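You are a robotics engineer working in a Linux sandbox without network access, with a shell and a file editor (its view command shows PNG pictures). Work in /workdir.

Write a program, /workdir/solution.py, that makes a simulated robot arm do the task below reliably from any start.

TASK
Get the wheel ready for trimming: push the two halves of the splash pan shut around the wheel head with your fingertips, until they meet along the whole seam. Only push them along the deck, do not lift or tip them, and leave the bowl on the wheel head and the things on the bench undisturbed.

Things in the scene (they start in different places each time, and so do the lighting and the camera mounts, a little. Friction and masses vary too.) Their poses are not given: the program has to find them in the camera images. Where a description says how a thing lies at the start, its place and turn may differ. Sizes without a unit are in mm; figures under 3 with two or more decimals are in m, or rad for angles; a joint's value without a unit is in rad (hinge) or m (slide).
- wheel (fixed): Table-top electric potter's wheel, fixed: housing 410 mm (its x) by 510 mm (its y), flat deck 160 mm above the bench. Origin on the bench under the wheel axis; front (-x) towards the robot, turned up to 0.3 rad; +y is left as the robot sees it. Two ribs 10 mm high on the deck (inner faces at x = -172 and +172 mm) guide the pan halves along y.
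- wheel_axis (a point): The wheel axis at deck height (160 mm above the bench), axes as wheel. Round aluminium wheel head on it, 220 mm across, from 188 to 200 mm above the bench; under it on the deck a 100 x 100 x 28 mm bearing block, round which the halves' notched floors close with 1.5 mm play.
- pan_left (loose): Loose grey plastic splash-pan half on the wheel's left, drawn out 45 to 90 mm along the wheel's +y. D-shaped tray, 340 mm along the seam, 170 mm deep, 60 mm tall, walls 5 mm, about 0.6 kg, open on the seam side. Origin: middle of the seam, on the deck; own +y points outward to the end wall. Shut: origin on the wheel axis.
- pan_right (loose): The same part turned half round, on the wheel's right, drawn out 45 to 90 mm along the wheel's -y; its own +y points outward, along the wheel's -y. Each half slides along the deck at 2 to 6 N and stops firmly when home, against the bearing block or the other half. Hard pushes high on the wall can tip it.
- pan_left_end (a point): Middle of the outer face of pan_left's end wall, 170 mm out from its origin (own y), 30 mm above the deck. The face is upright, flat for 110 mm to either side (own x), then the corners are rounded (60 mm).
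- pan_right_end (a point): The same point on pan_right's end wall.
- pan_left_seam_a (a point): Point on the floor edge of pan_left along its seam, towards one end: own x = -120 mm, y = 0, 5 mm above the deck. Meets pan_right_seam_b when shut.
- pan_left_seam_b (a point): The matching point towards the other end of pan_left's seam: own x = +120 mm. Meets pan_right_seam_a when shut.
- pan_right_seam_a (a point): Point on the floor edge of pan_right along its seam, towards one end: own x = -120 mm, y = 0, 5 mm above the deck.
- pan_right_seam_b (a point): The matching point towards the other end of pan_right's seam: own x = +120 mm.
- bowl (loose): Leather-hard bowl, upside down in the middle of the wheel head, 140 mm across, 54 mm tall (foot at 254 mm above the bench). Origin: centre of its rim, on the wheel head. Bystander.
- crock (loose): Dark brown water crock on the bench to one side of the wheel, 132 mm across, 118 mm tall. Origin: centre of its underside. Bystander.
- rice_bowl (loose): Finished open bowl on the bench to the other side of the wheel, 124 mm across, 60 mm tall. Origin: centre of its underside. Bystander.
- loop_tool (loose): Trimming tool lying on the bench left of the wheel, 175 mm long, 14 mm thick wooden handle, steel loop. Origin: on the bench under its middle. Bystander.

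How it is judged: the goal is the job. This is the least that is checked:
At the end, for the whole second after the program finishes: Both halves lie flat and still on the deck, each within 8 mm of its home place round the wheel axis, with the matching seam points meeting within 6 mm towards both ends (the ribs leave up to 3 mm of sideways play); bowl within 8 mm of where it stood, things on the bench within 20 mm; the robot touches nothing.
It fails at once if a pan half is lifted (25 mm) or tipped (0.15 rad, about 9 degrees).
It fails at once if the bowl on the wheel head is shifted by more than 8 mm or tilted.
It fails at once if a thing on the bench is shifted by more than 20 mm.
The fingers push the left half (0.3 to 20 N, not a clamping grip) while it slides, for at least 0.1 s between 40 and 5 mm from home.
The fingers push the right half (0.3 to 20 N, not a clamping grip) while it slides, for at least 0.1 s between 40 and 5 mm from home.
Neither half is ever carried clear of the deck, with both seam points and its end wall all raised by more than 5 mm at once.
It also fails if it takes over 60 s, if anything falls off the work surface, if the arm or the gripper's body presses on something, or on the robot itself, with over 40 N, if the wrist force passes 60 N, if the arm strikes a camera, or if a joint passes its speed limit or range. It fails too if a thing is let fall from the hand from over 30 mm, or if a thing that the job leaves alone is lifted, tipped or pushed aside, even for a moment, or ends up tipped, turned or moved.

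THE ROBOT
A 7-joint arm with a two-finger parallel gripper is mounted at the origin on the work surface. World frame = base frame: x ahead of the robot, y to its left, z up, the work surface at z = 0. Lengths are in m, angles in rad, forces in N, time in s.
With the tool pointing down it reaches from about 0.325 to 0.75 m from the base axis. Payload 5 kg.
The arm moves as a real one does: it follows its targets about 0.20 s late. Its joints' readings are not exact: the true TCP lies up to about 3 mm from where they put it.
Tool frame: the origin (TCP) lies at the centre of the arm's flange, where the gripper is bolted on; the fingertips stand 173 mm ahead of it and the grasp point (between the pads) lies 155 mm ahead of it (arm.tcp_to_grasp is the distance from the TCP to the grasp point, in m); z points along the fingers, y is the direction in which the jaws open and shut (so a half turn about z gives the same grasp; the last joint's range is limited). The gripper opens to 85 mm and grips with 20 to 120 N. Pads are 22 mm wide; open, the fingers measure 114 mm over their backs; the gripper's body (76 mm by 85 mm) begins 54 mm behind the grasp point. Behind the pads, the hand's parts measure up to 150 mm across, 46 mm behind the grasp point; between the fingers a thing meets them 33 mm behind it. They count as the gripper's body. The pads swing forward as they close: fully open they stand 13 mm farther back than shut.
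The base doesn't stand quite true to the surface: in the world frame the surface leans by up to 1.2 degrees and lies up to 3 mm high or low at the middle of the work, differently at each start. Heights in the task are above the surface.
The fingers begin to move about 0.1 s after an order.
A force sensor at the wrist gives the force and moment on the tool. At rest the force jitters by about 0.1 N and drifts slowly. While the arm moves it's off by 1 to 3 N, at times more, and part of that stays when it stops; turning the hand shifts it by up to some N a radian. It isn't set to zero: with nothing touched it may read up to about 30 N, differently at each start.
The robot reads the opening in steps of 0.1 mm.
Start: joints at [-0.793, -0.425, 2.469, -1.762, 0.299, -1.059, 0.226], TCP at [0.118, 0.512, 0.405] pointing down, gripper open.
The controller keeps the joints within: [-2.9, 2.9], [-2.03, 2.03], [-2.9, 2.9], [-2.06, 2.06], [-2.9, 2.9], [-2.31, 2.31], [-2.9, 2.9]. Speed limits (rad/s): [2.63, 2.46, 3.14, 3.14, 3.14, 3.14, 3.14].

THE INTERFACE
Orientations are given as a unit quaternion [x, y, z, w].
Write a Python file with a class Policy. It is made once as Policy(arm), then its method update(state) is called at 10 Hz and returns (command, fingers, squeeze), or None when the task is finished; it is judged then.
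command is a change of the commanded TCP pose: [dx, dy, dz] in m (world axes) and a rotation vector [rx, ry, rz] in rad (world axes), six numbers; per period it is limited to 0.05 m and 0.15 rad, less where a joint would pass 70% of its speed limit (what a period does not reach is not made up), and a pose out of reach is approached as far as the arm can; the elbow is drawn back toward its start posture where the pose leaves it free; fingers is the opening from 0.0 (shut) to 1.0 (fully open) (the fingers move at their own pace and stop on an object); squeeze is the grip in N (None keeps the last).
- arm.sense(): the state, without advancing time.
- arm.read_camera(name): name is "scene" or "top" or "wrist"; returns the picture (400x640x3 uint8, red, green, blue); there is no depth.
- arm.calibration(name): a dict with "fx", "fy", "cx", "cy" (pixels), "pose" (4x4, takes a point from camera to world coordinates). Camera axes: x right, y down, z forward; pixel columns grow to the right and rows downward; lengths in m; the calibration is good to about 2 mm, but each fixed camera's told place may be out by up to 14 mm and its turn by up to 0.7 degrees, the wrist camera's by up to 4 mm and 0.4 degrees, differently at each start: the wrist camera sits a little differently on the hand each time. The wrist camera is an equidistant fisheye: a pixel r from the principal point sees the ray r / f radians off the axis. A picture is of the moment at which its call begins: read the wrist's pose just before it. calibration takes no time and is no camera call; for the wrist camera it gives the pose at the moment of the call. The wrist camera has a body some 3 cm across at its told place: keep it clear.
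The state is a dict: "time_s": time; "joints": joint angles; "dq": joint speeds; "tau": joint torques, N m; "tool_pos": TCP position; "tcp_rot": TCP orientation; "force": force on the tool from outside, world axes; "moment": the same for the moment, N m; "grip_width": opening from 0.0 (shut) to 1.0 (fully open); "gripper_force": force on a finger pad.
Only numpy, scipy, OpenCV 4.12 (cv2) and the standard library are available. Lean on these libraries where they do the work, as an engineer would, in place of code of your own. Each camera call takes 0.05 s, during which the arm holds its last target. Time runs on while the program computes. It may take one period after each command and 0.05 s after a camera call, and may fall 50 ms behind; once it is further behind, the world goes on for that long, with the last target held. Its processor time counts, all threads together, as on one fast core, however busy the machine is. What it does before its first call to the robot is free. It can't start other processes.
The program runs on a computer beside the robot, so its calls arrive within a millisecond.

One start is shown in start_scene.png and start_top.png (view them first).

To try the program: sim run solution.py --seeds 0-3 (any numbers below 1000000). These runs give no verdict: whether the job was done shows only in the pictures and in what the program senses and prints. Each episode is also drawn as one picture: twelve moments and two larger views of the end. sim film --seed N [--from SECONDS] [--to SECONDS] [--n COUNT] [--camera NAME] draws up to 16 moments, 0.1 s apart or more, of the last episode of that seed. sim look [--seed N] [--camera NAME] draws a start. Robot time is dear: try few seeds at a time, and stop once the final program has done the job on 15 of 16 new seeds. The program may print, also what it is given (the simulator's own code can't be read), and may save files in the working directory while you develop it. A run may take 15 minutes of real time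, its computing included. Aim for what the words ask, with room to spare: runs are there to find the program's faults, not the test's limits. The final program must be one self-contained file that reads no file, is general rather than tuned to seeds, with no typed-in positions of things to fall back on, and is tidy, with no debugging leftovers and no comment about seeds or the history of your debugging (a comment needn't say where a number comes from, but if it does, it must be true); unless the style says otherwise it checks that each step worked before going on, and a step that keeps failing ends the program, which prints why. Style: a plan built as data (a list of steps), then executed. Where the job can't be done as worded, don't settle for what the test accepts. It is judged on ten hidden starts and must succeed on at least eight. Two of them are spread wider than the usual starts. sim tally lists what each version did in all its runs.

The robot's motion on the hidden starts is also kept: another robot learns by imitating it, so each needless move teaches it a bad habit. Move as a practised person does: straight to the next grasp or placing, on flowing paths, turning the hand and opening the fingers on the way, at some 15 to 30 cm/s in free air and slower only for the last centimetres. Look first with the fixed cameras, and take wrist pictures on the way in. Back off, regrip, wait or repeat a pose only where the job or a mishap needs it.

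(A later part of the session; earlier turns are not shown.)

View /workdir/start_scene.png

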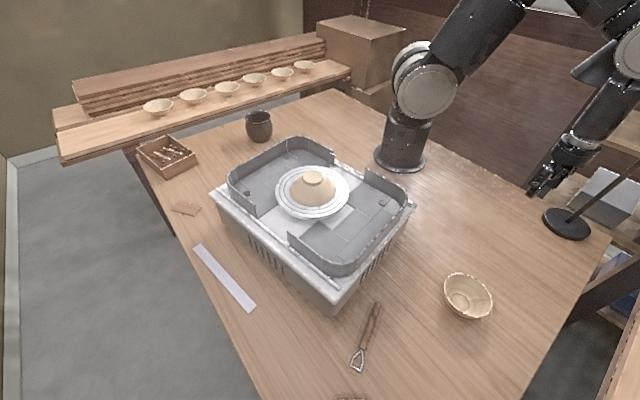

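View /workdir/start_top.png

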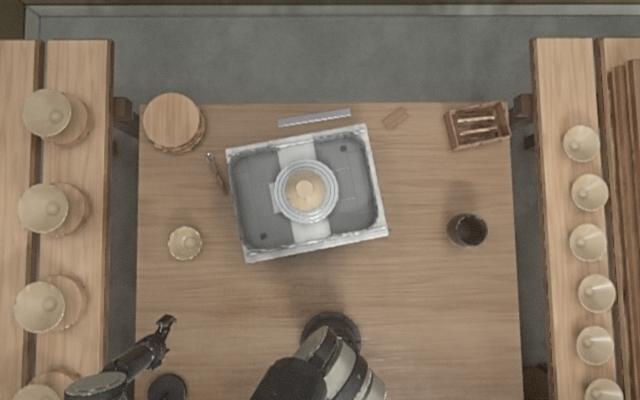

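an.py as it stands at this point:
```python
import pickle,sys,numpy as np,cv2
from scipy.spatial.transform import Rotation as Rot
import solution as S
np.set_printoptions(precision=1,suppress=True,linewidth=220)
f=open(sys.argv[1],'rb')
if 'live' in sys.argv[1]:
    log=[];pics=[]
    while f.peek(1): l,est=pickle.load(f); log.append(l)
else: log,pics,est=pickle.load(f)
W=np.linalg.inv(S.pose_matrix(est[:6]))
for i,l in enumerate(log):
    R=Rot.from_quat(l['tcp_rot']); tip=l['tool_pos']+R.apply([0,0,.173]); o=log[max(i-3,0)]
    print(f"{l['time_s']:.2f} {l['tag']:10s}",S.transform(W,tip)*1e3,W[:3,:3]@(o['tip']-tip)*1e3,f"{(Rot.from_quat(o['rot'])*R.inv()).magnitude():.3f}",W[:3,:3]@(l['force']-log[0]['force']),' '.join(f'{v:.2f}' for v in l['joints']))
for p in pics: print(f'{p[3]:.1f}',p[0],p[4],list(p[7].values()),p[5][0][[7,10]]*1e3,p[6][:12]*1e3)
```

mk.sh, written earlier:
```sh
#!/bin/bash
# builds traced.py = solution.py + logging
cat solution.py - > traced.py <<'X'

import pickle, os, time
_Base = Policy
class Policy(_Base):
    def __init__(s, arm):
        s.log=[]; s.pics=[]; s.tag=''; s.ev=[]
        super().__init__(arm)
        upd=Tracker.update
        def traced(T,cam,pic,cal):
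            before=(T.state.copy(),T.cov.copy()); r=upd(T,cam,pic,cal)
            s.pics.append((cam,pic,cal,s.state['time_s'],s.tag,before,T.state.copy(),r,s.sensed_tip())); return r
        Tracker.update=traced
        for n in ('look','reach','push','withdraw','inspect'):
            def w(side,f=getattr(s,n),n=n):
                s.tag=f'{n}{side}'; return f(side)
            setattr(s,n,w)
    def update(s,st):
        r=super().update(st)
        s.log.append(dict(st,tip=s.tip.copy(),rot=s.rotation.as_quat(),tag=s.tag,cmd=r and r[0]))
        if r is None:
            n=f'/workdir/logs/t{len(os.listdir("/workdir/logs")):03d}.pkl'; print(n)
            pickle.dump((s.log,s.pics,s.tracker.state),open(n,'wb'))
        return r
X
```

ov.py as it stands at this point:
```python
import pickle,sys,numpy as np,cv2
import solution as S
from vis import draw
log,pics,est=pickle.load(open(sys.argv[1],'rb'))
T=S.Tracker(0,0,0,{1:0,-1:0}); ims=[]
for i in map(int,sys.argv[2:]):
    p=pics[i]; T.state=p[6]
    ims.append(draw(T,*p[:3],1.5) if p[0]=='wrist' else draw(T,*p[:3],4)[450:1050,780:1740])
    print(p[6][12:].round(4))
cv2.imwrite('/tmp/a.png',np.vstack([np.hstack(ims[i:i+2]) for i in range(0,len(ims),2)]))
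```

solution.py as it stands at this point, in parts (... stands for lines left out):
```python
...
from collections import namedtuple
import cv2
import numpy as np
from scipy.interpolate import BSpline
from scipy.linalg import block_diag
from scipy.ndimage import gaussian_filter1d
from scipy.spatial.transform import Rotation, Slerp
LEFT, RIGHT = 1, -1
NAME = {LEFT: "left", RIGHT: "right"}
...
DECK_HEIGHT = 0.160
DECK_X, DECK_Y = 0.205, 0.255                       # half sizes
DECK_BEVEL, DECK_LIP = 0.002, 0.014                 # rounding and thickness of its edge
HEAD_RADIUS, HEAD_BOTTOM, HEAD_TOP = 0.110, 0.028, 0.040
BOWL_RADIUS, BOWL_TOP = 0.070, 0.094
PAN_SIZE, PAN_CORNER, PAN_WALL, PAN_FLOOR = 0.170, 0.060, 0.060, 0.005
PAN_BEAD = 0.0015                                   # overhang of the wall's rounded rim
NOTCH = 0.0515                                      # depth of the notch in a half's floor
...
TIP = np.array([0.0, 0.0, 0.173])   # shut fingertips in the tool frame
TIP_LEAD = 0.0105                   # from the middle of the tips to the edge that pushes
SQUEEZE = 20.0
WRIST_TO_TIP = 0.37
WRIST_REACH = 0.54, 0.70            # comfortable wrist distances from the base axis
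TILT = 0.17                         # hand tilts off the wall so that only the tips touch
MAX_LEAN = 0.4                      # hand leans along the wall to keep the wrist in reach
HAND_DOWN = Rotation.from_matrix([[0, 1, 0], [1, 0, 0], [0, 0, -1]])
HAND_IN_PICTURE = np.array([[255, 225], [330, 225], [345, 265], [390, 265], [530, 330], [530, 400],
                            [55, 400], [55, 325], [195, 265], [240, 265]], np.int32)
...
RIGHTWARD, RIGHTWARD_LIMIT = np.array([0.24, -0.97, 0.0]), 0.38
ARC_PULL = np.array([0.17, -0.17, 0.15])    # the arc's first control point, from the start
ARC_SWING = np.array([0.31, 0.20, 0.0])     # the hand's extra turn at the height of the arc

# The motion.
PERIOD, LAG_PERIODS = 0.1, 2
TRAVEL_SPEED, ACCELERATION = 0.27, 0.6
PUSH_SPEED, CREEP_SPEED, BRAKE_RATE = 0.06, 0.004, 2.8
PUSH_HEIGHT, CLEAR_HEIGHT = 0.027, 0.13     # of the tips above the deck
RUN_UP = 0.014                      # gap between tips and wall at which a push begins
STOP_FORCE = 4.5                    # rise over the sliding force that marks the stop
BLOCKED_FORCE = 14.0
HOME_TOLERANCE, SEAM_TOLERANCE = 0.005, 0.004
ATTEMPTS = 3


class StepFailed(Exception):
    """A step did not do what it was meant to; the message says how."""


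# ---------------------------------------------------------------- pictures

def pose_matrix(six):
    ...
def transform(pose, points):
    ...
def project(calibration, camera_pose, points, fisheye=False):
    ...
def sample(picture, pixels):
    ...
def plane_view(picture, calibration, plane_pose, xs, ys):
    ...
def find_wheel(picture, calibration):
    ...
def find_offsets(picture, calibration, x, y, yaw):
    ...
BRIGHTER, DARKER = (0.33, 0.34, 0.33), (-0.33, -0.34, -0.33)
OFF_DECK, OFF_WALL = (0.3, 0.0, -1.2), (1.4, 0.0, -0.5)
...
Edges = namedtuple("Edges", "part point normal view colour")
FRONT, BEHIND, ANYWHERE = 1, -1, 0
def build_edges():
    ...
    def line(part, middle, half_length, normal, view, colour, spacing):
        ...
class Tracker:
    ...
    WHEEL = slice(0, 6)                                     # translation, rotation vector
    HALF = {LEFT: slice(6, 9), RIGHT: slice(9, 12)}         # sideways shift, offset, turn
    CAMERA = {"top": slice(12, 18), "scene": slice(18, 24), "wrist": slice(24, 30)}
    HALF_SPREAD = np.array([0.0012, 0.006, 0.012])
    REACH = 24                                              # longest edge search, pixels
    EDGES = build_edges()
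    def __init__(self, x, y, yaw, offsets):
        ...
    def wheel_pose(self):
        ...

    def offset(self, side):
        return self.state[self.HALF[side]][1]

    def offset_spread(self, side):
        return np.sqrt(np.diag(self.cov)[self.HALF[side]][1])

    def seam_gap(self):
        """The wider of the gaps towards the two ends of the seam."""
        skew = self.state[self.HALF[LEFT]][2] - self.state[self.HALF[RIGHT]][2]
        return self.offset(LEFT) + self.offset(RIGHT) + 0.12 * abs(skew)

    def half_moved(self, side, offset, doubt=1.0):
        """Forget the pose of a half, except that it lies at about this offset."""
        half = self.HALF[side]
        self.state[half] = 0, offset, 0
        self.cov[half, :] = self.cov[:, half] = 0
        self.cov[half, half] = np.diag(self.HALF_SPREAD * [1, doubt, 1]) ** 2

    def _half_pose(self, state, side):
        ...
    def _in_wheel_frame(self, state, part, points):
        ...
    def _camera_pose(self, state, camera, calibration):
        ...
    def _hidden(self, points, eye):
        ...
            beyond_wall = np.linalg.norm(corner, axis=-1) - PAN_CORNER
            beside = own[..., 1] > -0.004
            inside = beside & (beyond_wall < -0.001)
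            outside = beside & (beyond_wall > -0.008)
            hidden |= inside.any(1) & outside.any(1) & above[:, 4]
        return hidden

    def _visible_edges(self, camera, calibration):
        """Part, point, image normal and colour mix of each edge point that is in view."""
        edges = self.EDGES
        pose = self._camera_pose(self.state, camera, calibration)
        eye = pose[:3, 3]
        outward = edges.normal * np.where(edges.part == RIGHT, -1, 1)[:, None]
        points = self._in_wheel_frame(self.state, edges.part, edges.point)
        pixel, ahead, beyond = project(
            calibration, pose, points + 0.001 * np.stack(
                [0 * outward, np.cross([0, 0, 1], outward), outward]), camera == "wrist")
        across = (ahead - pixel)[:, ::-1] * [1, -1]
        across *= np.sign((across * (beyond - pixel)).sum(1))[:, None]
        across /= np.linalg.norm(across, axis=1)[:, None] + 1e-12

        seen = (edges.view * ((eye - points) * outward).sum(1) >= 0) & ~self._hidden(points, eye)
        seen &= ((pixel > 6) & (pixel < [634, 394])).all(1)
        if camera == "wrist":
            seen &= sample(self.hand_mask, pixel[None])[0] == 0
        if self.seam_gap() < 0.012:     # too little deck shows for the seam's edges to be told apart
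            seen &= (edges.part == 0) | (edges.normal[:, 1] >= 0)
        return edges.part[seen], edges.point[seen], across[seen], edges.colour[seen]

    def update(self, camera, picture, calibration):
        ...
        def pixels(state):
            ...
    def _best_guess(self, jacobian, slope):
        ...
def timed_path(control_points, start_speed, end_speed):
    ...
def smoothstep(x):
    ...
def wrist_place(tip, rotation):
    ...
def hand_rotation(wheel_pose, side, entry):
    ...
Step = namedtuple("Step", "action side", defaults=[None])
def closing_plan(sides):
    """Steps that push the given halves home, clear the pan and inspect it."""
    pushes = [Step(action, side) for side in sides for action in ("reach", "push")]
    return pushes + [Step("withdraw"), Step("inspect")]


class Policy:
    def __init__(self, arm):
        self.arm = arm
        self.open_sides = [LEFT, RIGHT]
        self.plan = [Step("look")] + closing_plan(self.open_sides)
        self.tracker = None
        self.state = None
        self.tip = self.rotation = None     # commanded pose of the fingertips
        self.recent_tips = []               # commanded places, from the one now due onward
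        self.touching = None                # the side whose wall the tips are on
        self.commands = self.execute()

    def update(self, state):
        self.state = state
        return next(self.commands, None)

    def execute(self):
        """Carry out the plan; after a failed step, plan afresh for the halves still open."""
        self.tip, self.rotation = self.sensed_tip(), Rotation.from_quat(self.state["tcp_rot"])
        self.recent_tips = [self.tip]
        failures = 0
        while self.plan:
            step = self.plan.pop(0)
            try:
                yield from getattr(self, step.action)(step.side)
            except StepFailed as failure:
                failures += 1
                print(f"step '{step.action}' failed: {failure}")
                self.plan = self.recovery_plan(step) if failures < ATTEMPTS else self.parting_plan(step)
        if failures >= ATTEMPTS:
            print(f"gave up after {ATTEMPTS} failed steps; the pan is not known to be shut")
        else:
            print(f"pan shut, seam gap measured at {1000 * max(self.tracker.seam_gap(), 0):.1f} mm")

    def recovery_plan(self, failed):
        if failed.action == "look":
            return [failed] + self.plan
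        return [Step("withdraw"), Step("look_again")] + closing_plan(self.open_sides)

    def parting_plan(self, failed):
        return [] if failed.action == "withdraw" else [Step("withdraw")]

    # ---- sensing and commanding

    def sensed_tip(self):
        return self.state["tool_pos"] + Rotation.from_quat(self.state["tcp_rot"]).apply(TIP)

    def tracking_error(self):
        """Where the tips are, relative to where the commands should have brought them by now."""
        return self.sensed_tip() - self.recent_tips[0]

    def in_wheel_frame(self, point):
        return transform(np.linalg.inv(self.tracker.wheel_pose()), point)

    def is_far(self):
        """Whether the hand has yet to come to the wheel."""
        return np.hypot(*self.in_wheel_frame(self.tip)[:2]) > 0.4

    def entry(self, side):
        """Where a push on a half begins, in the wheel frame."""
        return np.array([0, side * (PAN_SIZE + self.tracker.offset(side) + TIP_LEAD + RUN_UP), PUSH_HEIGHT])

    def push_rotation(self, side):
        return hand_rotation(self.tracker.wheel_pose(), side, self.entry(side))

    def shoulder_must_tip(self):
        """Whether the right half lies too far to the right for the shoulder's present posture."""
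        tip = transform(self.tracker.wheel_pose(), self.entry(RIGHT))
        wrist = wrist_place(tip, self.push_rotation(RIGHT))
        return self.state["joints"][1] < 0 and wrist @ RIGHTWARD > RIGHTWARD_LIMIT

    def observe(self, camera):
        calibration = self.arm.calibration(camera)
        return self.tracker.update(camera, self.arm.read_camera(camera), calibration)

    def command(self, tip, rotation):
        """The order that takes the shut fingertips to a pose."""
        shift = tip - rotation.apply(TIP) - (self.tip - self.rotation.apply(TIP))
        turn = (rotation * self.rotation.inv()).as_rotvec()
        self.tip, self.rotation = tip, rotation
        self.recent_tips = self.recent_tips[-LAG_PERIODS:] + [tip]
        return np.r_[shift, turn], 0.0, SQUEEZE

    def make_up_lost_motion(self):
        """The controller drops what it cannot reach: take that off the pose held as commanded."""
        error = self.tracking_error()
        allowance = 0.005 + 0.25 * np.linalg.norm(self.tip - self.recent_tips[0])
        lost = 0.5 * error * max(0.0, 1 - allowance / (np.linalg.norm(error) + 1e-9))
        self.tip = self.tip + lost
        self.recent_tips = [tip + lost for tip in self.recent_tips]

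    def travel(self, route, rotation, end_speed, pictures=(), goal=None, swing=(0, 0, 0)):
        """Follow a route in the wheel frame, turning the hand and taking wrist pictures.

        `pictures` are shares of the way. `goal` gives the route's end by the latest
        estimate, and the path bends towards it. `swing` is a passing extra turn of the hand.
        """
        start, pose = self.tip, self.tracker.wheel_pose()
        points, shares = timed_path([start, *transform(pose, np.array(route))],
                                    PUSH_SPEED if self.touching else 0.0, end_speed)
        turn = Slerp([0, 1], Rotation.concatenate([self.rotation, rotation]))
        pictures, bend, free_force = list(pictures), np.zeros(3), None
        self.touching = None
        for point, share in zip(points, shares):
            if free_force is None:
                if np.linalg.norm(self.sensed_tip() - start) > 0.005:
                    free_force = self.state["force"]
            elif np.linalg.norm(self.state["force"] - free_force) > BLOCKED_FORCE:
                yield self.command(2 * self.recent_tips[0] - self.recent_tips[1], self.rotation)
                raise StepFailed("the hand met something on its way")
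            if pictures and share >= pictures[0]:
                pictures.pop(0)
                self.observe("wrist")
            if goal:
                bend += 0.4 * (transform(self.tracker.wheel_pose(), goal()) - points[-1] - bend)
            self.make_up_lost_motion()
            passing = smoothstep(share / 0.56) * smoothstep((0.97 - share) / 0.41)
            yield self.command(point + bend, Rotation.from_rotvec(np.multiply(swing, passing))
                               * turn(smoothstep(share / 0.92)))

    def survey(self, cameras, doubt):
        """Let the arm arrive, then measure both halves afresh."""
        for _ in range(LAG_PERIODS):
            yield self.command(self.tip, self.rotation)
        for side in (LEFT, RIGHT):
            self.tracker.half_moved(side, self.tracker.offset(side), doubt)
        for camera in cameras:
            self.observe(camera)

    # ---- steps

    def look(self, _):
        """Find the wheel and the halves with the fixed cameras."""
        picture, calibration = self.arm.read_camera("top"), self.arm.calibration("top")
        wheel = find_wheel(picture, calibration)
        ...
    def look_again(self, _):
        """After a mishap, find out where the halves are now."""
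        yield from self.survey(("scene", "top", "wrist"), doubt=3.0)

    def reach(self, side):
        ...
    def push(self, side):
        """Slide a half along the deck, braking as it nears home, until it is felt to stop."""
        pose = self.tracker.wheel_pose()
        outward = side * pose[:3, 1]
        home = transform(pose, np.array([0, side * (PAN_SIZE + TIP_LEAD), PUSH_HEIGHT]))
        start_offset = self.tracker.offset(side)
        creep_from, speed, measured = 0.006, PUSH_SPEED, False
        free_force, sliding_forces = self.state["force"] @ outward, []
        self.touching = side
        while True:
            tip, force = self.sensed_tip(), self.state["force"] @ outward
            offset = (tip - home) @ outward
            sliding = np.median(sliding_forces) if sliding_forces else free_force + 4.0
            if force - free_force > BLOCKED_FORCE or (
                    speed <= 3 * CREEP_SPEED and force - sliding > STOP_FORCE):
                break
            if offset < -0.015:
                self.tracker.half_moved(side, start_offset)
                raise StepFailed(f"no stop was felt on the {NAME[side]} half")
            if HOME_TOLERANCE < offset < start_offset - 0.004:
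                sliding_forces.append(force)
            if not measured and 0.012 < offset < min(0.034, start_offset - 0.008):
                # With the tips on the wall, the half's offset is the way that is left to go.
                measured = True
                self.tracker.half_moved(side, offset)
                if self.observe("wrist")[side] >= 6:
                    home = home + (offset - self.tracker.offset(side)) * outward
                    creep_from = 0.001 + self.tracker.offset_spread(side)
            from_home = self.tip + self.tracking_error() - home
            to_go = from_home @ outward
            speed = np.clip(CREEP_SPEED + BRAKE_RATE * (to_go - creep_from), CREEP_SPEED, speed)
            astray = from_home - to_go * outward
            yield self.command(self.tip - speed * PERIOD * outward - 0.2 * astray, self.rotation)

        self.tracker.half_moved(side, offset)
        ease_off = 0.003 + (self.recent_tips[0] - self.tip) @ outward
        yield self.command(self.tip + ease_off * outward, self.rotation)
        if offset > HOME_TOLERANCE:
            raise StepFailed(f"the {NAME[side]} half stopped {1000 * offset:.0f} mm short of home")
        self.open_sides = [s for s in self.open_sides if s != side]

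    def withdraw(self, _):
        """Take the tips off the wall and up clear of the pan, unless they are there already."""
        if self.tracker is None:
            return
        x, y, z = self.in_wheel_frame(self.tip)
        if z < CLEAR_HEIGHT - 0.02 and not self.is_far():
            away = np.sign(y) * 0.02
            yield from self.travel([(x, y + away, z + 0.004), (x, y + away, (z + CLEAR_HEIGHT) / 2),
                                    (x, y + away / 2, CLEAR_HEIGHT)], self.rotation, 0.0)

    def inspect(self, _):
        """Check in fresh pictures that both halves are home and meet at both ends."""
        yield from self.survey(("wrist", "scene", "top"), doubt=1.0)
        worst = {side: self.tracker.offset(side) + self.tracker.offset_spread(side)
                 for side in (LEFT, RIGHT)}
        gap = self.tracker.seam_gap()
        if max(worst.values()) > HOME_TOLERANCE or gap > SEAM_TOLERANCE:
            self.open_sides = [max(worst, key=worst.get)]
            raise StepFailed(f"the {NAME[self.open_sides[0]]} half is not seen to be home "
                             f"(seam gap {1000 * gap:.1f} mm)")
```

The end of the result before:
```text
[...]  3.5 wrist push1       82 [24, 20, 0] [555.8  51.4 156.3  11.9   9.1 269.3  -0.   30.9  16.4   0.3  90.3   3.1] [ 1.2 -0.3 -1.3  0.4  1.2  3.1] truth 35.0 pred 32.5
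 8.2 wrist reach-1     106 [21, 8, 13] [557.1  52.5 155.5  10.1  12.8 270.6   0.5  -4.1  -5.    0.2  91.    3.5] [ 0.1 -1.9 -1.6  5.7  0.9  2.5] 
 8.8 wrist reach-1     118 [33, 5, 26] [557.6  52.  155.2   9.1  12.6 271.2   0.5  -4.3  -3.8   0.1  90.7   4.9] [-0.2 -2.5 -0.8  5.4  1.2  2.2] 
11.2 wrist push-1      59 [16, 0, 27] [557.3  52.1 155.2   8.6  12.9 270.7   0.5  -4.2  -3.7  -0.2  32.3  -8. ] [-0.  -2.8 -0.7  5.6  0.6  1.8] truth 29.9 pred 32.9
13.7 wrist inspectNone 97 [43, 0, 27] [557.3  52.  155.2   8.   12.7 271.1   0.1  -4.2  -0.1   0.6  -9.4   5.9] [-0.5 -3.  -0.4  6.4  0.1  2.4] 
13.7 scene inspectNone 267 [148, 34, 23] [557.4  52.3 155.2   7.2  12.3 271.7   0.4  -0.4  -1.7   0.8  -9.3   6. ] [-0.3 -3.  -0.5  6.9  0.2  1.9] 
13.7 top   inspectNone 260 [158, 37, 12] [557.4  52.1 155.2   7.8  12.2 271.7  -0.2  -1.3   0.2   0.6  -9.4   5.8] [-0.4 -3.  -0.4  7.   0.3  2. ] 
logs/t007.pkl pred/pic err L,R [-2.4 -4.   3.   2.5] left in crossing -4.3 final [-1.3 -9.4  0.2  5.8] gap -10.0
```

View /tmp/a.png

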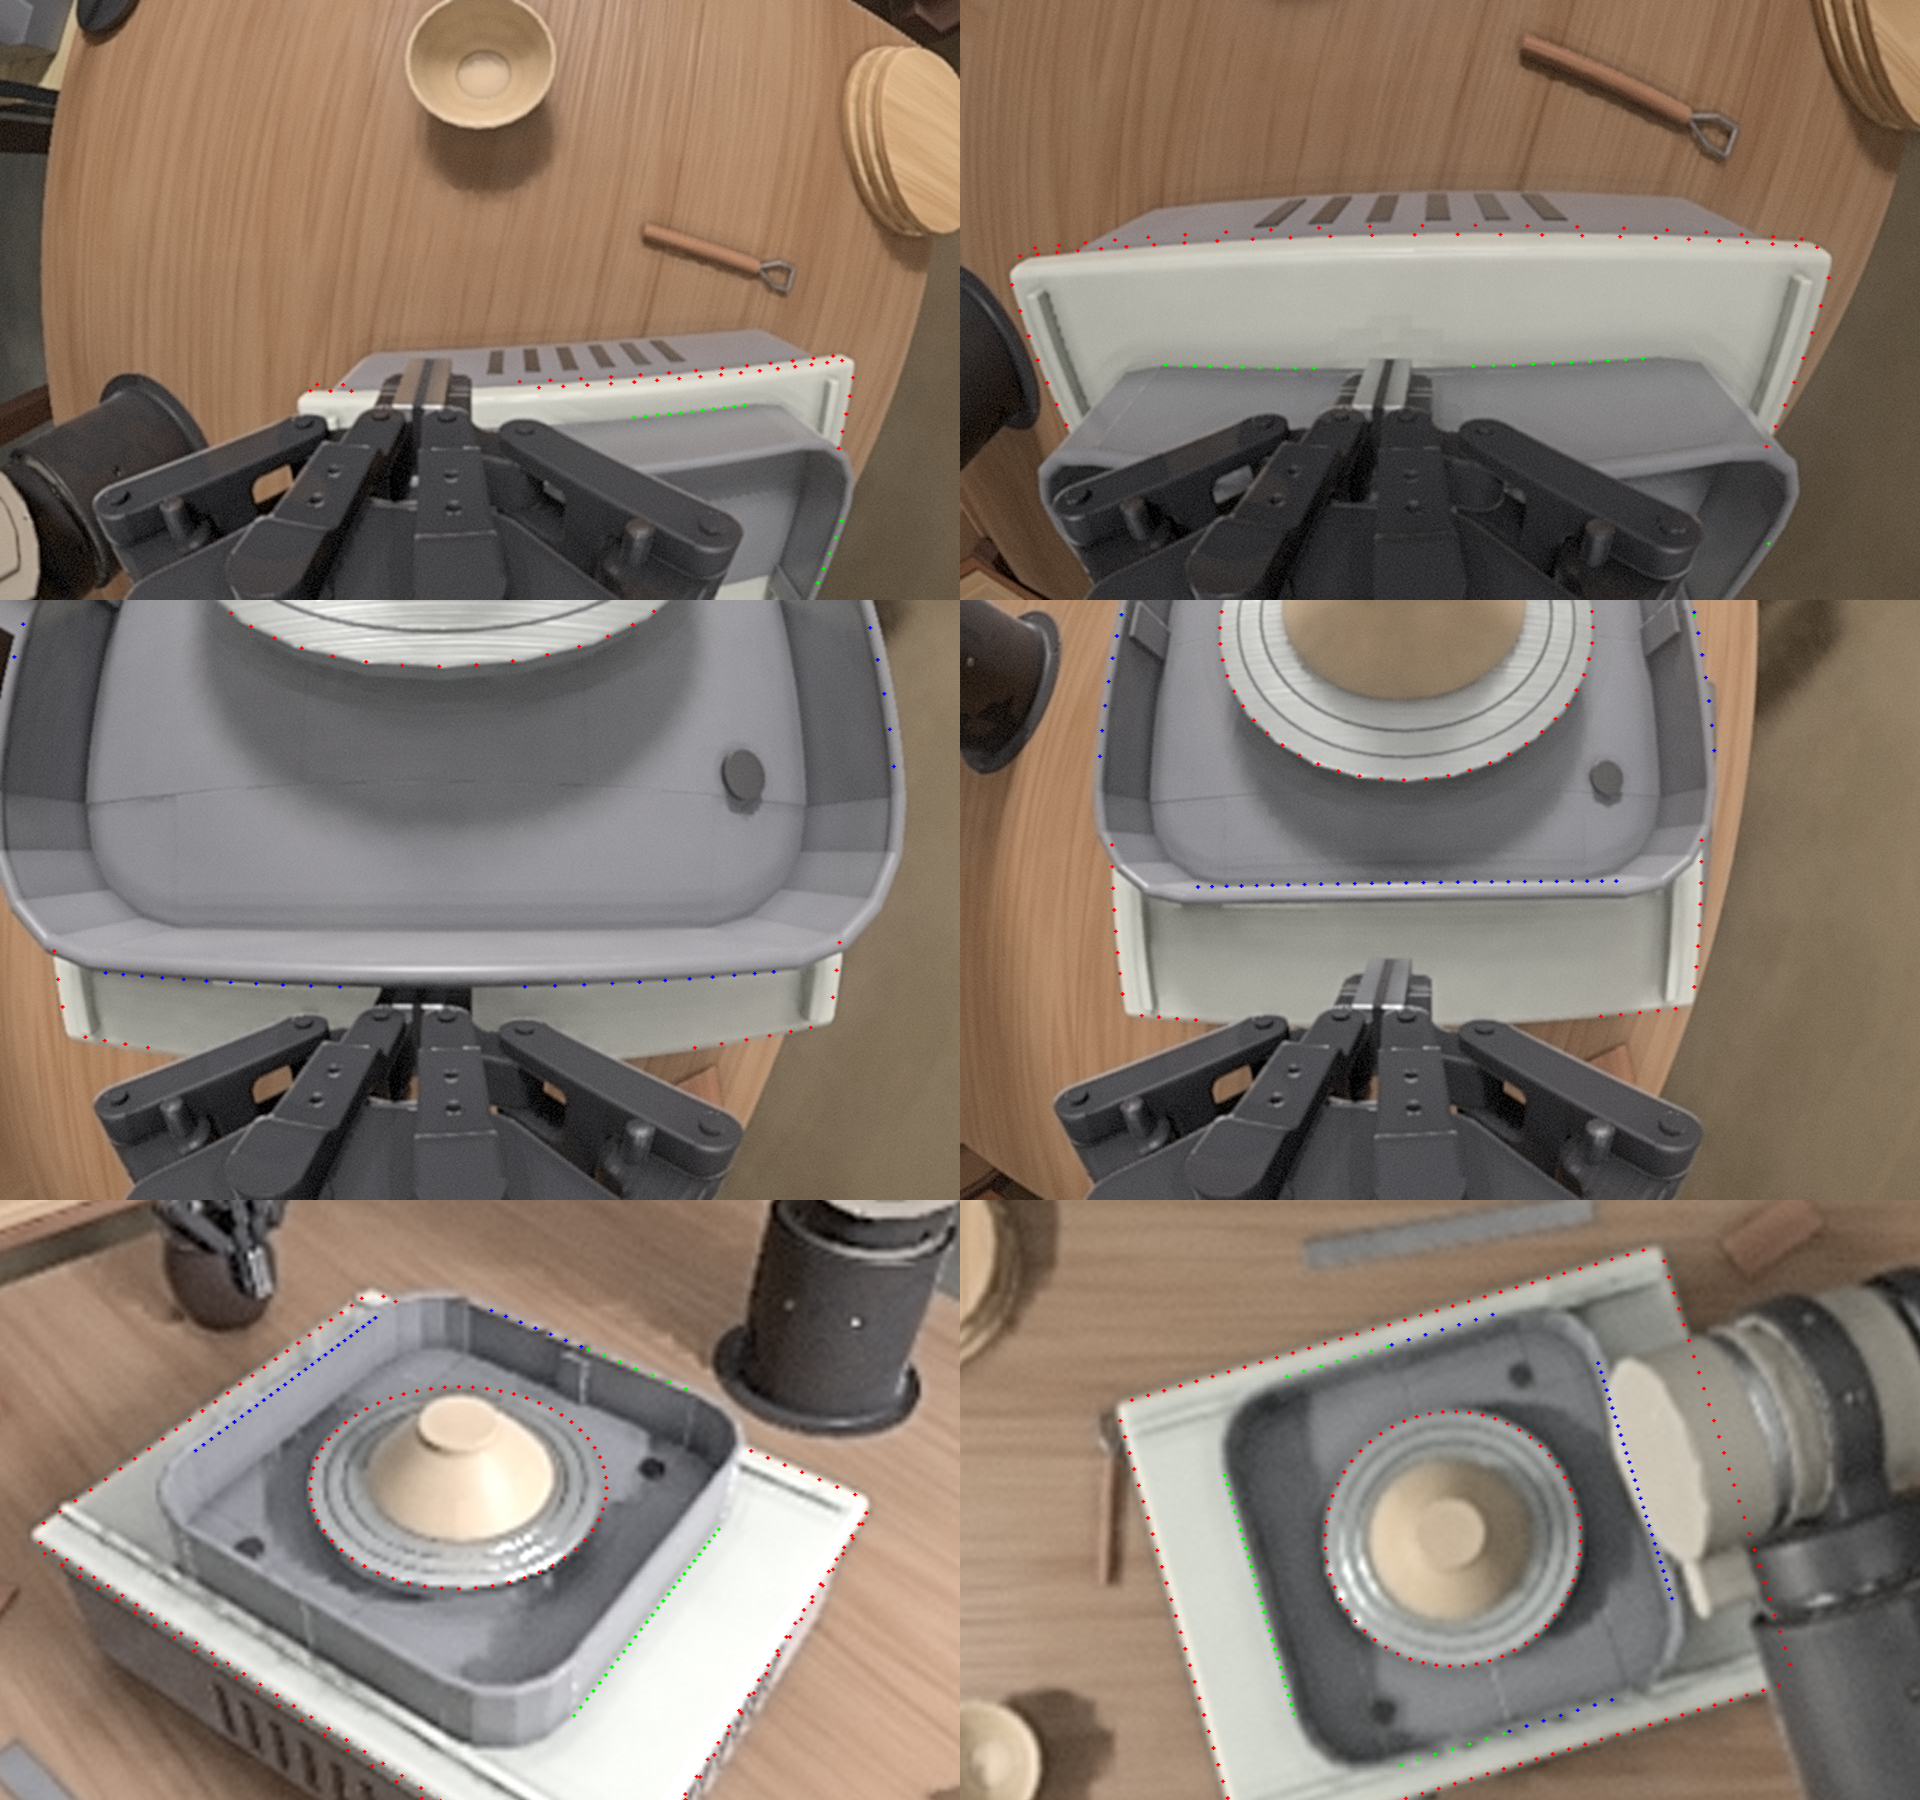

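```bash
cd /workdir; python3 - <<'E'
s=open('solution.py').read()
a=s.index('    def seam_gap(self):'); b=s.index('    def half_moved')
s=s[:a]+'''    def seam_glints(self, picture, calibration):
        """How much brighter than both floors the seam is, towards each end, in a wrist picture.

        Where the halves do not meet, the pale deck shows between them.
        """
        pose = self._camera_pose(self.state, "wrist", calibration)
        across = np.arange(-0.016, 0.0161, 0.0005)
        glints = []
        for end in (-1, 1):
            x, y = np.meshgrid(end * np.arange(0.120, 0.146, 0.002), across, indexing="ij")
            pixels = project(calibration, pose, np.stack([x, y, np.zeros_like(x)], -1), True)
            if not self._in_view(pixels.reshape(-1, 2), "wrist").all():
                raise StepFailed("the seam is out of the wrist camera's view")
            grey = gaussian_filter1d(sample(picture, pixels).mean(2), 1.5)
            floors = np.maximum(np.median(grey[:, across < -0.009], 1), np.median(grey[:, across > 0.009], 1))
            glints.append(np.median(grey / floors[:, None], 0).max() - 1)
        return glints

'''+s[b:]
s=s.replace('''        seen &= ((pixel > 6) & (pixel < [634, 394])).all(1)
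        if camera == "wrist":
            seen &= sample(self.hand_mask, pixel[None])[0] == 0
        if self.seam_gap() < 0.012:     # too little deck shows for the seam's edges to be told apart
''','''        seen &= self._in_view(pixel, camera)
        if self.offset(LEFT) + self.offset(RIGHT) < 0.012:      # the seam's two edges blur into one
''')
s=s.replace('''    def _visible_edges(''','''    def _in_view(self, pixels, camera):
        inside = ((pixels > 4) & (pixels < [636, 396])).all(1)
        return inside & (sample(self.hand_mask, pixels[None])[0] == 0) if camera == "wrist" else inside

    def _visible_edges(''')
a=s.index('    def survey('); b=s.index('    # ---- steps')
s=s[:a]+'''    def arrive(self):
        """Hold the last target until the lagging arm is there."""
        for _ in range(LAG_PERIODS):
            yield self.command(self.tip, self.rotation)

'''+s[b:]
s=s.replace('''        yield from self.survey(("scene", "top", "wrist"), doubt=3.0)
''','''        yield from self.arrive()
        for side in self.open_sides:
            self.tracker.half_moved(side, self.tracker.offset(side), doubt=2.0)
        for camera in ("top", "scene", "wrist"):
            self.observe(camera)
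''')
a=s.index('    def inspect(')
s=s[:a]+'''    def inspect(self, _):
        """Check that no deck shows through the seam, towards either end."""
        yield from self.arrive()
        self.open_sides = [RIGHT]       # to be pushed again, should the check fail
        calibration = self.arm.calibration("wrist")
        if max(self.tracker.seam_glints(self.arm.read_camera("wrist"), calibration)) > SEAM_GLINT:
            raise StepFailed("the deck shows through the seam")
        self.open_sides = []
'''
s=s.replace("HOME_TOLERANCE, SEAM_TOLERANCE = 0.005, 0.004","HOME_TOLERANCE = 0.005\nSEAM_GLINT = 0.15                   # extra brightness of the seam that marks a gap")
s=s.replace('''print(f"pan shut, seam gap measured at {1000 * max(self.tracker.seam_gap(), 0):.1f} mm")''','''print("pan shut: both halves were felt to stop at home and no gap shows in the seam")''')
s=s.replace("        self.tracker.half_moved(side, offset)\n        ease_off","        self.tracker.half_moved(side, max(offset, 0.0))\n        ease_off")
s=s.replace("CLEAR_HEIGHT = 0.027, 0.13","CLEAR_HEIGHT = 0.027, 0.15").replace("(x, y + away / 2, CLEAR_HEIGHT)","(x, y, CLEAR_HEIGHT)")
open('solution.py','w').write(s)
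s=open('mk.sh').read()
s=s.replace("        Tracker.update=traced\n","""        Tracker.update=traced
        sg=Tracker.seam_glints
        def g(T,pic,cal):
            s.pics.append(('wrist',pic,cal,s.state['time_s'],s.tag,(T.state.copy(),0),T.state.copy(),{},s.sensed_tip())); r=sg(T,pic,cal); print('glints',np.round(r,3)); return r
        Tracker.seam_glints=g
""").replace("'look','reach'","'look','look_again','reach'")
open('mk.sh','w').write(s)
E
python3 - <<'E'
import pickle,glob,numpy as np,sys
sys.path.insert(0,'/workdir'); import solution as S
for f in sorted(glob.glob('/workdir/logs/t*')):
    p=[p for p in pickle.load(open(f,'rb'))[1] if p[0]=='wrist'][-1]; T=S.Tracker(0,0,0,{1:0,-1:0}); T.state=p[5][0]
    try: print(f,np.round(T.seam_glints(p[1],p[2]),3))
    except S.StepFailed as e: print(f,e)
E
./mk.sh; python3 - <<'E'
s=open('/workdir/traced.py').read()
s=s.replace("""            if offset < -0.015:""","""            if side in FAULT and offset < FAULT[side]:
                print('injected early stop', side, offset); del FAULT[side]; break
            if offset < -0.015:""").replace("ATTEMPTS = 3\n","ATTEMPTS = 3\nFAULT={1:0.02,-1:0.0049}\n")
s=s.replace("            if side in FAULT and offset < FAULT[side]:","            if side in FAULT and offset < FAULT[side]+(0.002 if side==-1 else 0):").replace("if offset > HOME_TOLERANCE:\n            raise","if offset > 0.008:\n            raise")
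open('/workdir/fault.py','w').write(s)
E
sim run fault.py --seeds 2
```

```text
/workdir/logs/t001.pkl [0.005 0.002]
/workdir/logs/t002.pkl [0.027 0.001]
/workdir/logs/t003.pkl [-0.002  0.007]
/workdir/logs/t004.pkl [0.    0.001]
/workdir/logs/t005.pkl [0.007 0.005]
/workdir/logs/t006.pkl [-0.    -0.001]
/workdir/logs/t007.pkl [ 0.01 -0.  ]
/workdir/logs/t008.pkl [0.003 0.   ]
/workdir/logs/t009.pkl [0.002 0.003]
seed 2: ran (16.32 s, 0.07 s of it while the program computed)
  peaks (forces smoothed over 0.04 s; joint_speed as a share of its limit): {'wrist_N': 7.56, 'joint_speed': 0.45}
  printed:
    injected early stop 1 0.01684559011800274
    step 'push' failed: the left half stopped 17 mm short of home
    injected early stop -1 0.005256965132370986
    glints [0.002 0.024]
    pan shut: both halves were felt to stop at home and no gap shows in the seam
    /workdir/logs/t010.pkl
seed 2 drawn, picture: /workdir/pics/film_26_2.png
1 run
```

```bash
cd /workdir; python3 an.py logs/t010.pkl | cut -c1-105 | awk '(NR>36 && NR<78) || (NR>118)'; sed -i 's/FAULT={1:0.02,-1:0.0049}/FAULT={-1:0.0085}/; s/if offset > 0.008:/if offset > 0.018:/' fault.py; sim run fault.py --seeds 4;  python3 an.py logs/t011.pkl | cut -c1-105 | grep -A6 -B3 -m1 withdraw; python3 -c "
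import pickle,cv2,numpy as np
im=[]
for f in('logs/t010.pkl','logs/t011.pkl'):
    im+=[p[1][:200,:,::-1] for p in pickle.load(open(f,'rb'))[1] if p[4].startswith('insp')]
cv2.imwrite('/tmp/a.png',cv2.resize(np.vstack(im),None,fx=2.5,fy=2.5,interpolation=cv2.INTER_CUBIC))"
```

View /tmp/a.png

```text
3.88 push1      [  0.6 238.1  26.4] [-0.2  0.4 -0.4] 0.001 [-0.2  1.8  0.3] -0.18 0.85 1.32 -1.39 -0.89 -
3.98 push1      [  0.6 232.   26.8] [-0.3  0.5 -0.6] 0.001 [ 0.2  1.7 -1.4] -0.19 0.84 1.32 -1.41 -0.88 -
4.08 push1      [  0.5 226.1  27. ] [-0.2  0.4 -0.5] 0.001 [ 1.1  1.2 -1.6] -0.21 0.83 1.32 -1.43 -0.87 -
4.17 push1      [  0.3 220.2  26.9] [-0.2  0.3 -0.4] 0.001 [-0.6  1.7  0.2] -0.22 0.82 1.32 -1.45 -0.86 -
4.28 push1      [  0.3 214.2  26.8] [-0.3  0.3 -0.3] 0.001 [1.5 2.8 2. ] -0.24 0.81 1.32 -1.46 -0.85 -1.6
4.42 push1      [  0.5 205.4  27.1] [-0.5  3.1 -0.5] 0.002 [-0.3  1.  -1.2] -0.26 0.79 1.32 -1.49 -0.84 -
4.53 push1      [  0.4 201.3  27. ] [-0.5  1.5 -0.3] 0.002 [-0.4  2.2  2.1] -0.27 0.79 1.32 -1.50 -0.84 -
4.62 withdrawNone [  0.4 198.2  27.1] [-0.6 -0.5 -0.4] 0.001 [-0.1  0.7 -0.6] -0.28 0.78 1.32 -1.51 -0.84
4.72 withdrawNone [  1.  198.9  28.2] [-1.3 -4.  -1.5] 0.004 [ 0.4 -0.6  0.3] -0.27 0.78 1.32 -1.50 -0.84
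4.83 withdrawNone [  1.  204.9  29.8] [-1.2  0.9 -3. ] 0.003 [ 0.4  0.5 -0.4] -0.26 0.79 1.32 -1.48 -0.84
4.92 withdrawNone [ -1.2 212.9  33.3] [ 0.9 -0.5 -2.6] 0.004 [-0.8 -0.4 -1.2] -0.24 0.80 1.32 -1.46 -0.84
5.03 withdrawNone [ -1.9 218.6  43.4] [ 1.7 -0.7 -1.9] 0.007 [-0.2  0.1 -1.6] -0.23 0.80 1.33 -1.42 -0.84
5.12 withdrawNone [ -2.  221.   60.5] [ 1.8 -0.4 -1.4] 0.008 [ 0.3 -1.  -1.2] -0.22 0.78 1.34 -1.39 -0.83
5.22 withdrawNone [ -1.3 220.5  82.7] [ 1.1 -0.4 -0.3] 0.006 [ 0.7 -0.1 -1. ] -0.22 0.76 1.36 -1.35 -0.82
5.33 withdrawNone [ -1.  218.8 105.5] [ 0.8 -2.   1.5] 0.004 [ 0.6  0.7 -0.2] -0.22 0.74 1.37 -1.31 -0.81
5.42 withdrawNone [ -0.9 215.8 124.4] [ 0.7 -3.1  1.6] 0.005 [-0.6  0.9  0.7] -0.22 0.72 1.38 -1.29 -0.80
5.53 look_againNone [ -0.8 212.2 137.5] [ 0.5 -3.   2. ] 0.004 [-1.4 -0.3  0.6] -0.23 0.71 1.39 -1.27 -0.
5.62 look_againNone [ -0.3 208.8 144.7] [ 0.1 -2.   2.8] 0.002 [-0.1 -0.1  0.8] -0.24 0.70 1.40 -1.26 -0.
5.72 reach1     [ -0.1 206.8 147.3] [-0.2 -0.9  2.8] 0.000 [ 0.5 -0.4  0.5] -0.24 0.70 1.40 -1.25 -0.78 -
5.97 reach1     [ -0.6 206.2 148.9] [ 0.4 -0.3  1.2] 0.003 [-0.2  0.1  0.1] -0.24 0.70 1.41 -1.25 -0.78 -
6.08 reach1     [  0.2 206.4 149.7] [-0.5 -0.5  0.4] 0.002 [-0.4 -0.4  0.8] -0.24 0.70 1.41 -1.25 -0.79 -
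6.17 reach1     [  0.9 209.3 148. ] [-1.1 -0.6  1.5] 0.003 [0.3 0.1 0.9] -0.24 0.71 1.41 -1.24 -0.80 -1.8
6.28 reach1     [  0.3 215.4 140.3] [-0.4 -1.   2.9] 0.002 [ 0.4 -1.6  0.8] -0.23 0.72 1.41 -1.24 -0.81 -
6.42 reach1     [ -0.9 221.5 117.6] [ 0.9 -2.3 12.1] 0.008 [ 0.1 -0.2 -0.2] -0.22 0.76 1.40 -1.26 -0.82 -
6.53 reach1     [ -0.3 223.2 100.7] [ 0.4 -0.7  9.2] 0.007 [ 1.5 -0.7 -0.2] -0.21 0.78 1.40 -1.28 -0.83 -
6.62 reach1     [ -0.2 223.7  80.5] [0.3 0.  4. ] 0.003 [-0.3 -1.2 -0. ] -0.22 0.80 1.39 -1.31 -0.84 -1.7
6.72 reach1     [ -0.7 222.1  59.5] [0.8 0.3 1.2] 0.003 [ 0.9  1.7 -1. ] -0.22 0.82 1.37 -1.34 -0.84 -1.7
6.83 push1      [ -1.4 218.5  41.8] [1.5 0.6 0.9] 0.005 [ 1.4  0.7 -0.1] -0.23 0.84 1.36 -1.37 -0.85 -1.7
6.92 push1      [ -1.4 213.4  31.3] [1.5 0.7 0. ] 0.007 [ 0.3 -0.1  0.3] -0.24 0.84 1.35 -1.40 -0.85 -1.6
7.03 push1      [ -0.1 207.6  28.4] [ 0.2  0.8 -1.1] 0.003 [ 0.1  0.4 -0.5] -0.26 0.83 1.35 -1.42 -0.85 -
7.12 push1      [  1.3 202.2  29.4] [-0.9  0.1 -2. ] 0.002 [0.8 0.1 0.2] -0.27 0.82 1.35 -1.44 -0.84 -1.6
7.22 push1      [  2.  197.9  30.5] [-1.4 -0.1 -3.1] 0.005 [-0.1 -0.1  0.3] -0.28 0.81 1.35 -1.45 -0.83 -
7.33 push1      [  1.7 195.3  29.7] [-1.1 -0.6 -2.6] 0.005 [0.7 2.8 3. ] -0.28 0.81 1.34 -1.46 -0.83 -1.6
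7.42 push1      [  0.7 193.1  27.9] [-0.4 -0.9 -1.1] 0.002 [1.3 2.4 2.8] -0.29 0.81 1.34 -1.47 -0.83 -1.6
7.53 push1      [ -0.1 191.1  26.3] [ 0.  -0.7 -0.1] 0.001 [1.5 3.1 3.2] -0.29 0.81 1.34 -1.48 -0.82 -1.6
7.62 push1      [ -0.3 189.5  25.8] [ 0.1 -0.6  0.1] 0.001 [1.4 3.  3.5] -0.30 0.81 1.34 -1.48 -0.82 -1.6
7.72 push1      [ -0.3 188.1  26. ] [ 0.  -0.4 -0.1] 0.001 [ 0.9  1.  -1.9] -0.30 0.80 1.34 -1.49 -0.82 -
7.83 push1      [ -0.3 187.1  26.4] [ 0.1 -0.1 -0.2] 0.001 [-0.3  0.9 -1.3] -0.30 0.80 1.34 -1.49 -0.82 -
7.92 push1      [ -0.2 186.7  26.6] [ 0.  -0.2 -0.2] 0.000 [-0.1  1.1 -1.4] -0.30 0.80 1.34 -1.49 -0.82 -
8.03 push1      [ -0.2 186.3  26.6] [ 0.1 -0.2 -0.1] 0.001 [ 0.1  1.1 -1.3] -0.30 0.80 1.34 -1.49 -0.82 -
8.12 push1      [ -0.2 185.9  26.6] [ 0.1 -0.2  0. ] 0.001 [ 0.1  1.3 -1. ] -0.30 0.80 1.34 -1.49 -0.82 -
12.43 push-1     [   1.2 -245.5   27.9] [-0.8 -0.7 -2.3] 0.004 [-0.1  0.1  0.1] -1.47 0.64 1.52 -1.85 -0.
12.53 push-1     [   1.1 -240.3   27.1] [-0.7  0.1 -1.9] 0.004 [ 0.6 -1.  -0.4] -1.46 0.63 1.52 -1.86 -0.
12.62 push-1     [   0.8 -234.6   26.2] [-0.5  0.4 -1.4] 0.003 [ 0.1 -4.9  4.2] -1.46 0.63 1.52 -1.87 -0.
12.72 push-1     [   0.5 -228.4   25.4] [-0.3  0.2 -0.8] 0.002 [ 1.2 -3.2  3.3] -1.45 0.62 1.52 -1.87 -0.
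12.82 push-1     [   0.1 -222.3   24.9] [-0.1  0.1 -0.3] 0.001 [ 0.  -2.3  3.2] -1.44 0.62 1.52 -1.88 -0.
12.93 push-1     [  -0.  -216.4   24.7] [ 0.   0.1 -0.1] 0.001 [-0.4 -3.2  2.7] -1.43 0.61 1.52 -1.88 -0.
13.03 push-1     [  -0.1 -210.    25. ] [ 0.  -0.2 -0.2] 0.001 [-0.3 -1.4 -1.1] -1.43 0.61 1.52 -1.89 -0.
13.18 push-1     [   0.1 -201.8   25.4] [-0.1 -2.4 -0.4] 0.001 [ 0.  -1.7 -1.4] -1.42 0.60 1.52 -1.90 -0.
13.28 push-1     [   0.2 -197.6   25.5] [-0.1 -1.2 -0.2] 0.000 [ 0.  -0.8 -1.3] -1.41 0.60 1.53 -1.90 -0.
13.38 push-1     [   0.1 -193.3   25.4] [ 0.  0. -0.] 0.001 [ 0.5 -1.7 -1.7] -1.41 0.60 1.53 -1.90 -0.45 
13.47 push-1     [   0.2 -189.3   25.6] [ 0.   0.1 -0.1] 0.001 [ 0.2 -1.5 -1.5] -1.40 0.59 1.53 -1.91 -0.
13.57 push-1     [   0.2 -185.9   25.8] [-0.   0.1 -0.2] 0.001 [-0.1 -1.6 -1.9] -1.40 0.59 1.53 -1.91 -0.
13.68 push-1     [   0.3 -183.3   25.9] [-0.1  0.2 -0.2] 0.000 [ 0.6 -1.4 -1.7] -1.39 0.59 1.53 -1.91 -0.
13.78 push-1     [   0.3 -181.4   26. ] [-0.   0.2 -0.2] 0.000 [ 0.4 -1.3 -1.6] -1.39 0.59 1.53 -1.91 -0.
13.88 withdrawNone [   0.3 -180.1   26. ] [-0.   0.4 -0.2] 0.001 [ 0.3 -1.3 -1.7] -1.39 0.59 1.53 -1.91 -
13.97 withdrawNone [   0.3 -180.5   26.1] [-0.1  1.8 -0.2] 0.002 [ 0.2  0.4 -0.2] -1.39 0.59 1.53 -1.91 -
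14.07 withdrawNone [   0.  -184.3   27.9] [ 0.2  0.1 -2. ] 0.004 [ 0.6  0.  -0.2] -1.40 0.59 1.53 -1.91 -
14.18 withdrawNone [  -0.1 -189.7   33.5] [ 0.4 -1.1 -3.6] 0.004 [ 0.7 -0.2 -0.4] -1.41 0.58 1.54 -1.89 -
14.28 withdrawNone [  -0.2 -194.7   45. ] [ 0.4 -1.5 -4.2] 0.006 [-0.5 -0.4 -1.3] -1.43 0.57 1.55 -1.87 -
14.38 withdrawNone [   0.2 -197.7   63.1] [ 0.  -1.2 -4.6] 0.006 [ 1.4 -0.9 -1.5] -1.45 0.55 1.57 -1.84 -
14.47 withdrawNone [   0.8 -198.    85.3] [-0.6 -0.4 -3.4] 0.005 [-0.3 -1.1  0.2] -1.46 0.52 1.60 -1.80 -
14.57 withdrawNone [   1.3 -196.   107.4] [-1.1  0.8 -0.8] 0.005 [-1.2  0.1  0.5] -1.48 0.49 1.62 -1.76 -
14.68 withdrawNone [   1.4 -192.7  125.5] [-1.2  1.6  0.2] 0.007 [0.2 0.5 1. ] -1.49 0.47 1.64 -1.73 -0.3
14.78 inspectNone [   1.2 -189.3  138.2] [-1.   1.9  1. ] 0.007 [-0.6  0.3  1. ] -1.49 0.45 1.66 -1.71 -0
14.88 inspectNone [   0.8 -186.6  145. ] [-0.6  1.5  2.3] 0.004 [ 0.1 -0.2  0.2] -1.50 0.44 1.67 -1.70 -0
14.97 inspectNone [   0.4 -184.9  147.6] [-0.2  0.8  2.4] 0.000 [-0.3 -0.4  0.1] -1.50 0.44 1.67 -1.69 -0
0.0 top lookNone [146, 49, 49] [81. 58.] [ 558.     0.9  160.9    5.9   -0.7 -247.1    0.2   76.8   -1.2 
0.0 scene lookNone [131, 62, 36] [76.8 58.3] [ 549.1    3.1  159.2   17.     0.3 -247.3    0.4   76.8   -
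1.8 wrist reach1 [34, 45, 0] [76.8 57.9] [ 546.6    1.3  158.2   16.6    1.7 -245.6    0.4   77.2   -2.  
2.4 wrist reach1 [37, 25, 0] [77.2 57.8] [ 546.6    1.3  158.3   17.     1.6 -245.7    0.4   77.2   -2.3 
4.3 wrist push1 [44, 20, 0] [30.9 57.8] [ 546.3   -0.5  158.3   15.5   -0.1 -245.7   -0.    29.8    0.8  
5.7 top look_againNone [129, 35, 47] [16.8 57.8] [ 546.3   -0.5  158.3   15.3   -0.5 -245.6   -0.5   11.8
5.7 scene look_againNone [147, 42, 38] [11.8 58. ] [ 546.3   -0.5  158.2   17.    -0.5 -245.7   -0.4   12
5.7 wrist look_againNone [42, 19, 0] [12.7 57.9] [ 546.3   -0.8  158.1   17.3   -0.4 -245.6   -0.4   13.1
6.3 wrist reach1 [48, 25, 0] [13.1 57.8] [ 546.3   -0.8  158.    17.4   -0.5 -245.4   -0.4   13.2    1.6 
10.5 wrist reach-1 [50, 45, 2] [ 1.5 57.8] [ 546.5   -1.2  157.5   17.1   -0.6 -244.8    0.5   -1.7    0.
11.2 wrist reach-1 [43, 11, 8] [-1.7 57.8] [ 546.6   -1.3  157.3   16.9   -0.5 -244.1    0.4   -1.7    0.
13.0 wrist push-1 [25, 0, 27] [-1.7 29.8] [ 546.3   -1.5  158.    16.4   -0.2 -244.4    0.4   -1.9    1.5
15.0 wrist inspectNone [] [-1.9  5.3] [ 546.3   -1.5  158.    16.4   -0.2 -244.4    0.4   -1.9    1.5    
seed 4: ran (13.19 s, 0.14 s of it while the program computed)
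  peaks (forces smoothed over 0.04 s; joint_speed as a share of its limit): {'wrist_N': 7.19, 'joint_speed': 0.29}
  printed:
    injected early stop -1 0.00804568289594464
    glints [0.026 0.022]
    pan shut: both halves were felt to stop at home and no gap shows in the seam
    /workdir/logs/t011.pkl
seed 4 drawn, picture: /workdir/pics/film_27_4.png
1 run
10.44 push-1     [  -0.1 -194.6   25.5] [-0.1  0.4  0. ] 0.000 [-0.1 -1.4 -1.9] -2.68 -0.56 2.62 -1.66 0.
10.54 push-1     [  -0.1 -191.3   25.6] [-0.1  0.2  0. ] 0.000 [-0.3 -1.5 -1.9] -2.67 -0.56 2.62 -1.66 0.
10.64 push-1     [  -0.1 -188.4   25.7] [-0.1 -0.  -0. ] 0.001 [ 0.  -1.7 -1.8] -2.67 -0.56 2.62 -1.66 0.
10.74 withdrawNone [  -0.  -186.3   25.9] [-0.1  0.2 -0.1] 0.001 [-0.  -1.5 -2. ] -2.66 -0.56 2.62 -1.66 
10.84 withdrawNone [   0.  -187.1   26. ] [-0.1  2.6 -0.1] 0.001 [ 0.2  0.1 -0.6] -2.66 -0.56 2.62 -1.66 
10.94 withdrawNone [  -0.5 -191.9   27.4] [ 0.4  0.4 -1.5] 0.002 [ 0.4  0.7 -0.5] -2.67 -0.56 2.62 -1.66 
11.04 withdrawNone [  -0.8 -198.4   32.8] [ 0.8  0.3 -2.9] 0.004 [-0.1  0.7 -0.5] -2.68 -0.55 2.62 -1.65 
11.14 withdrawNone [  -0.7 -204.2   44.7] [ 0.6  0.7 -3.9] 0.005 [ 0.7  0.3 -0.2] -2.68 -0.54 2.60 -1.63 
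11.24 withdrawNone [  -0.2 -207.    62.9] [ 0.1  0.8 -4.5] 0.006 [-0.7 -0.8 -0.6] -2.68 -0.52 2.59 -1.61 
11.34 withdrawNone [   0.4 -206.2   85.3] [-0.5  0.4 -3.4] 0.005 [-1.3 -0.4 -1.1] -2.67 -0.49 2.57 -1.58
```

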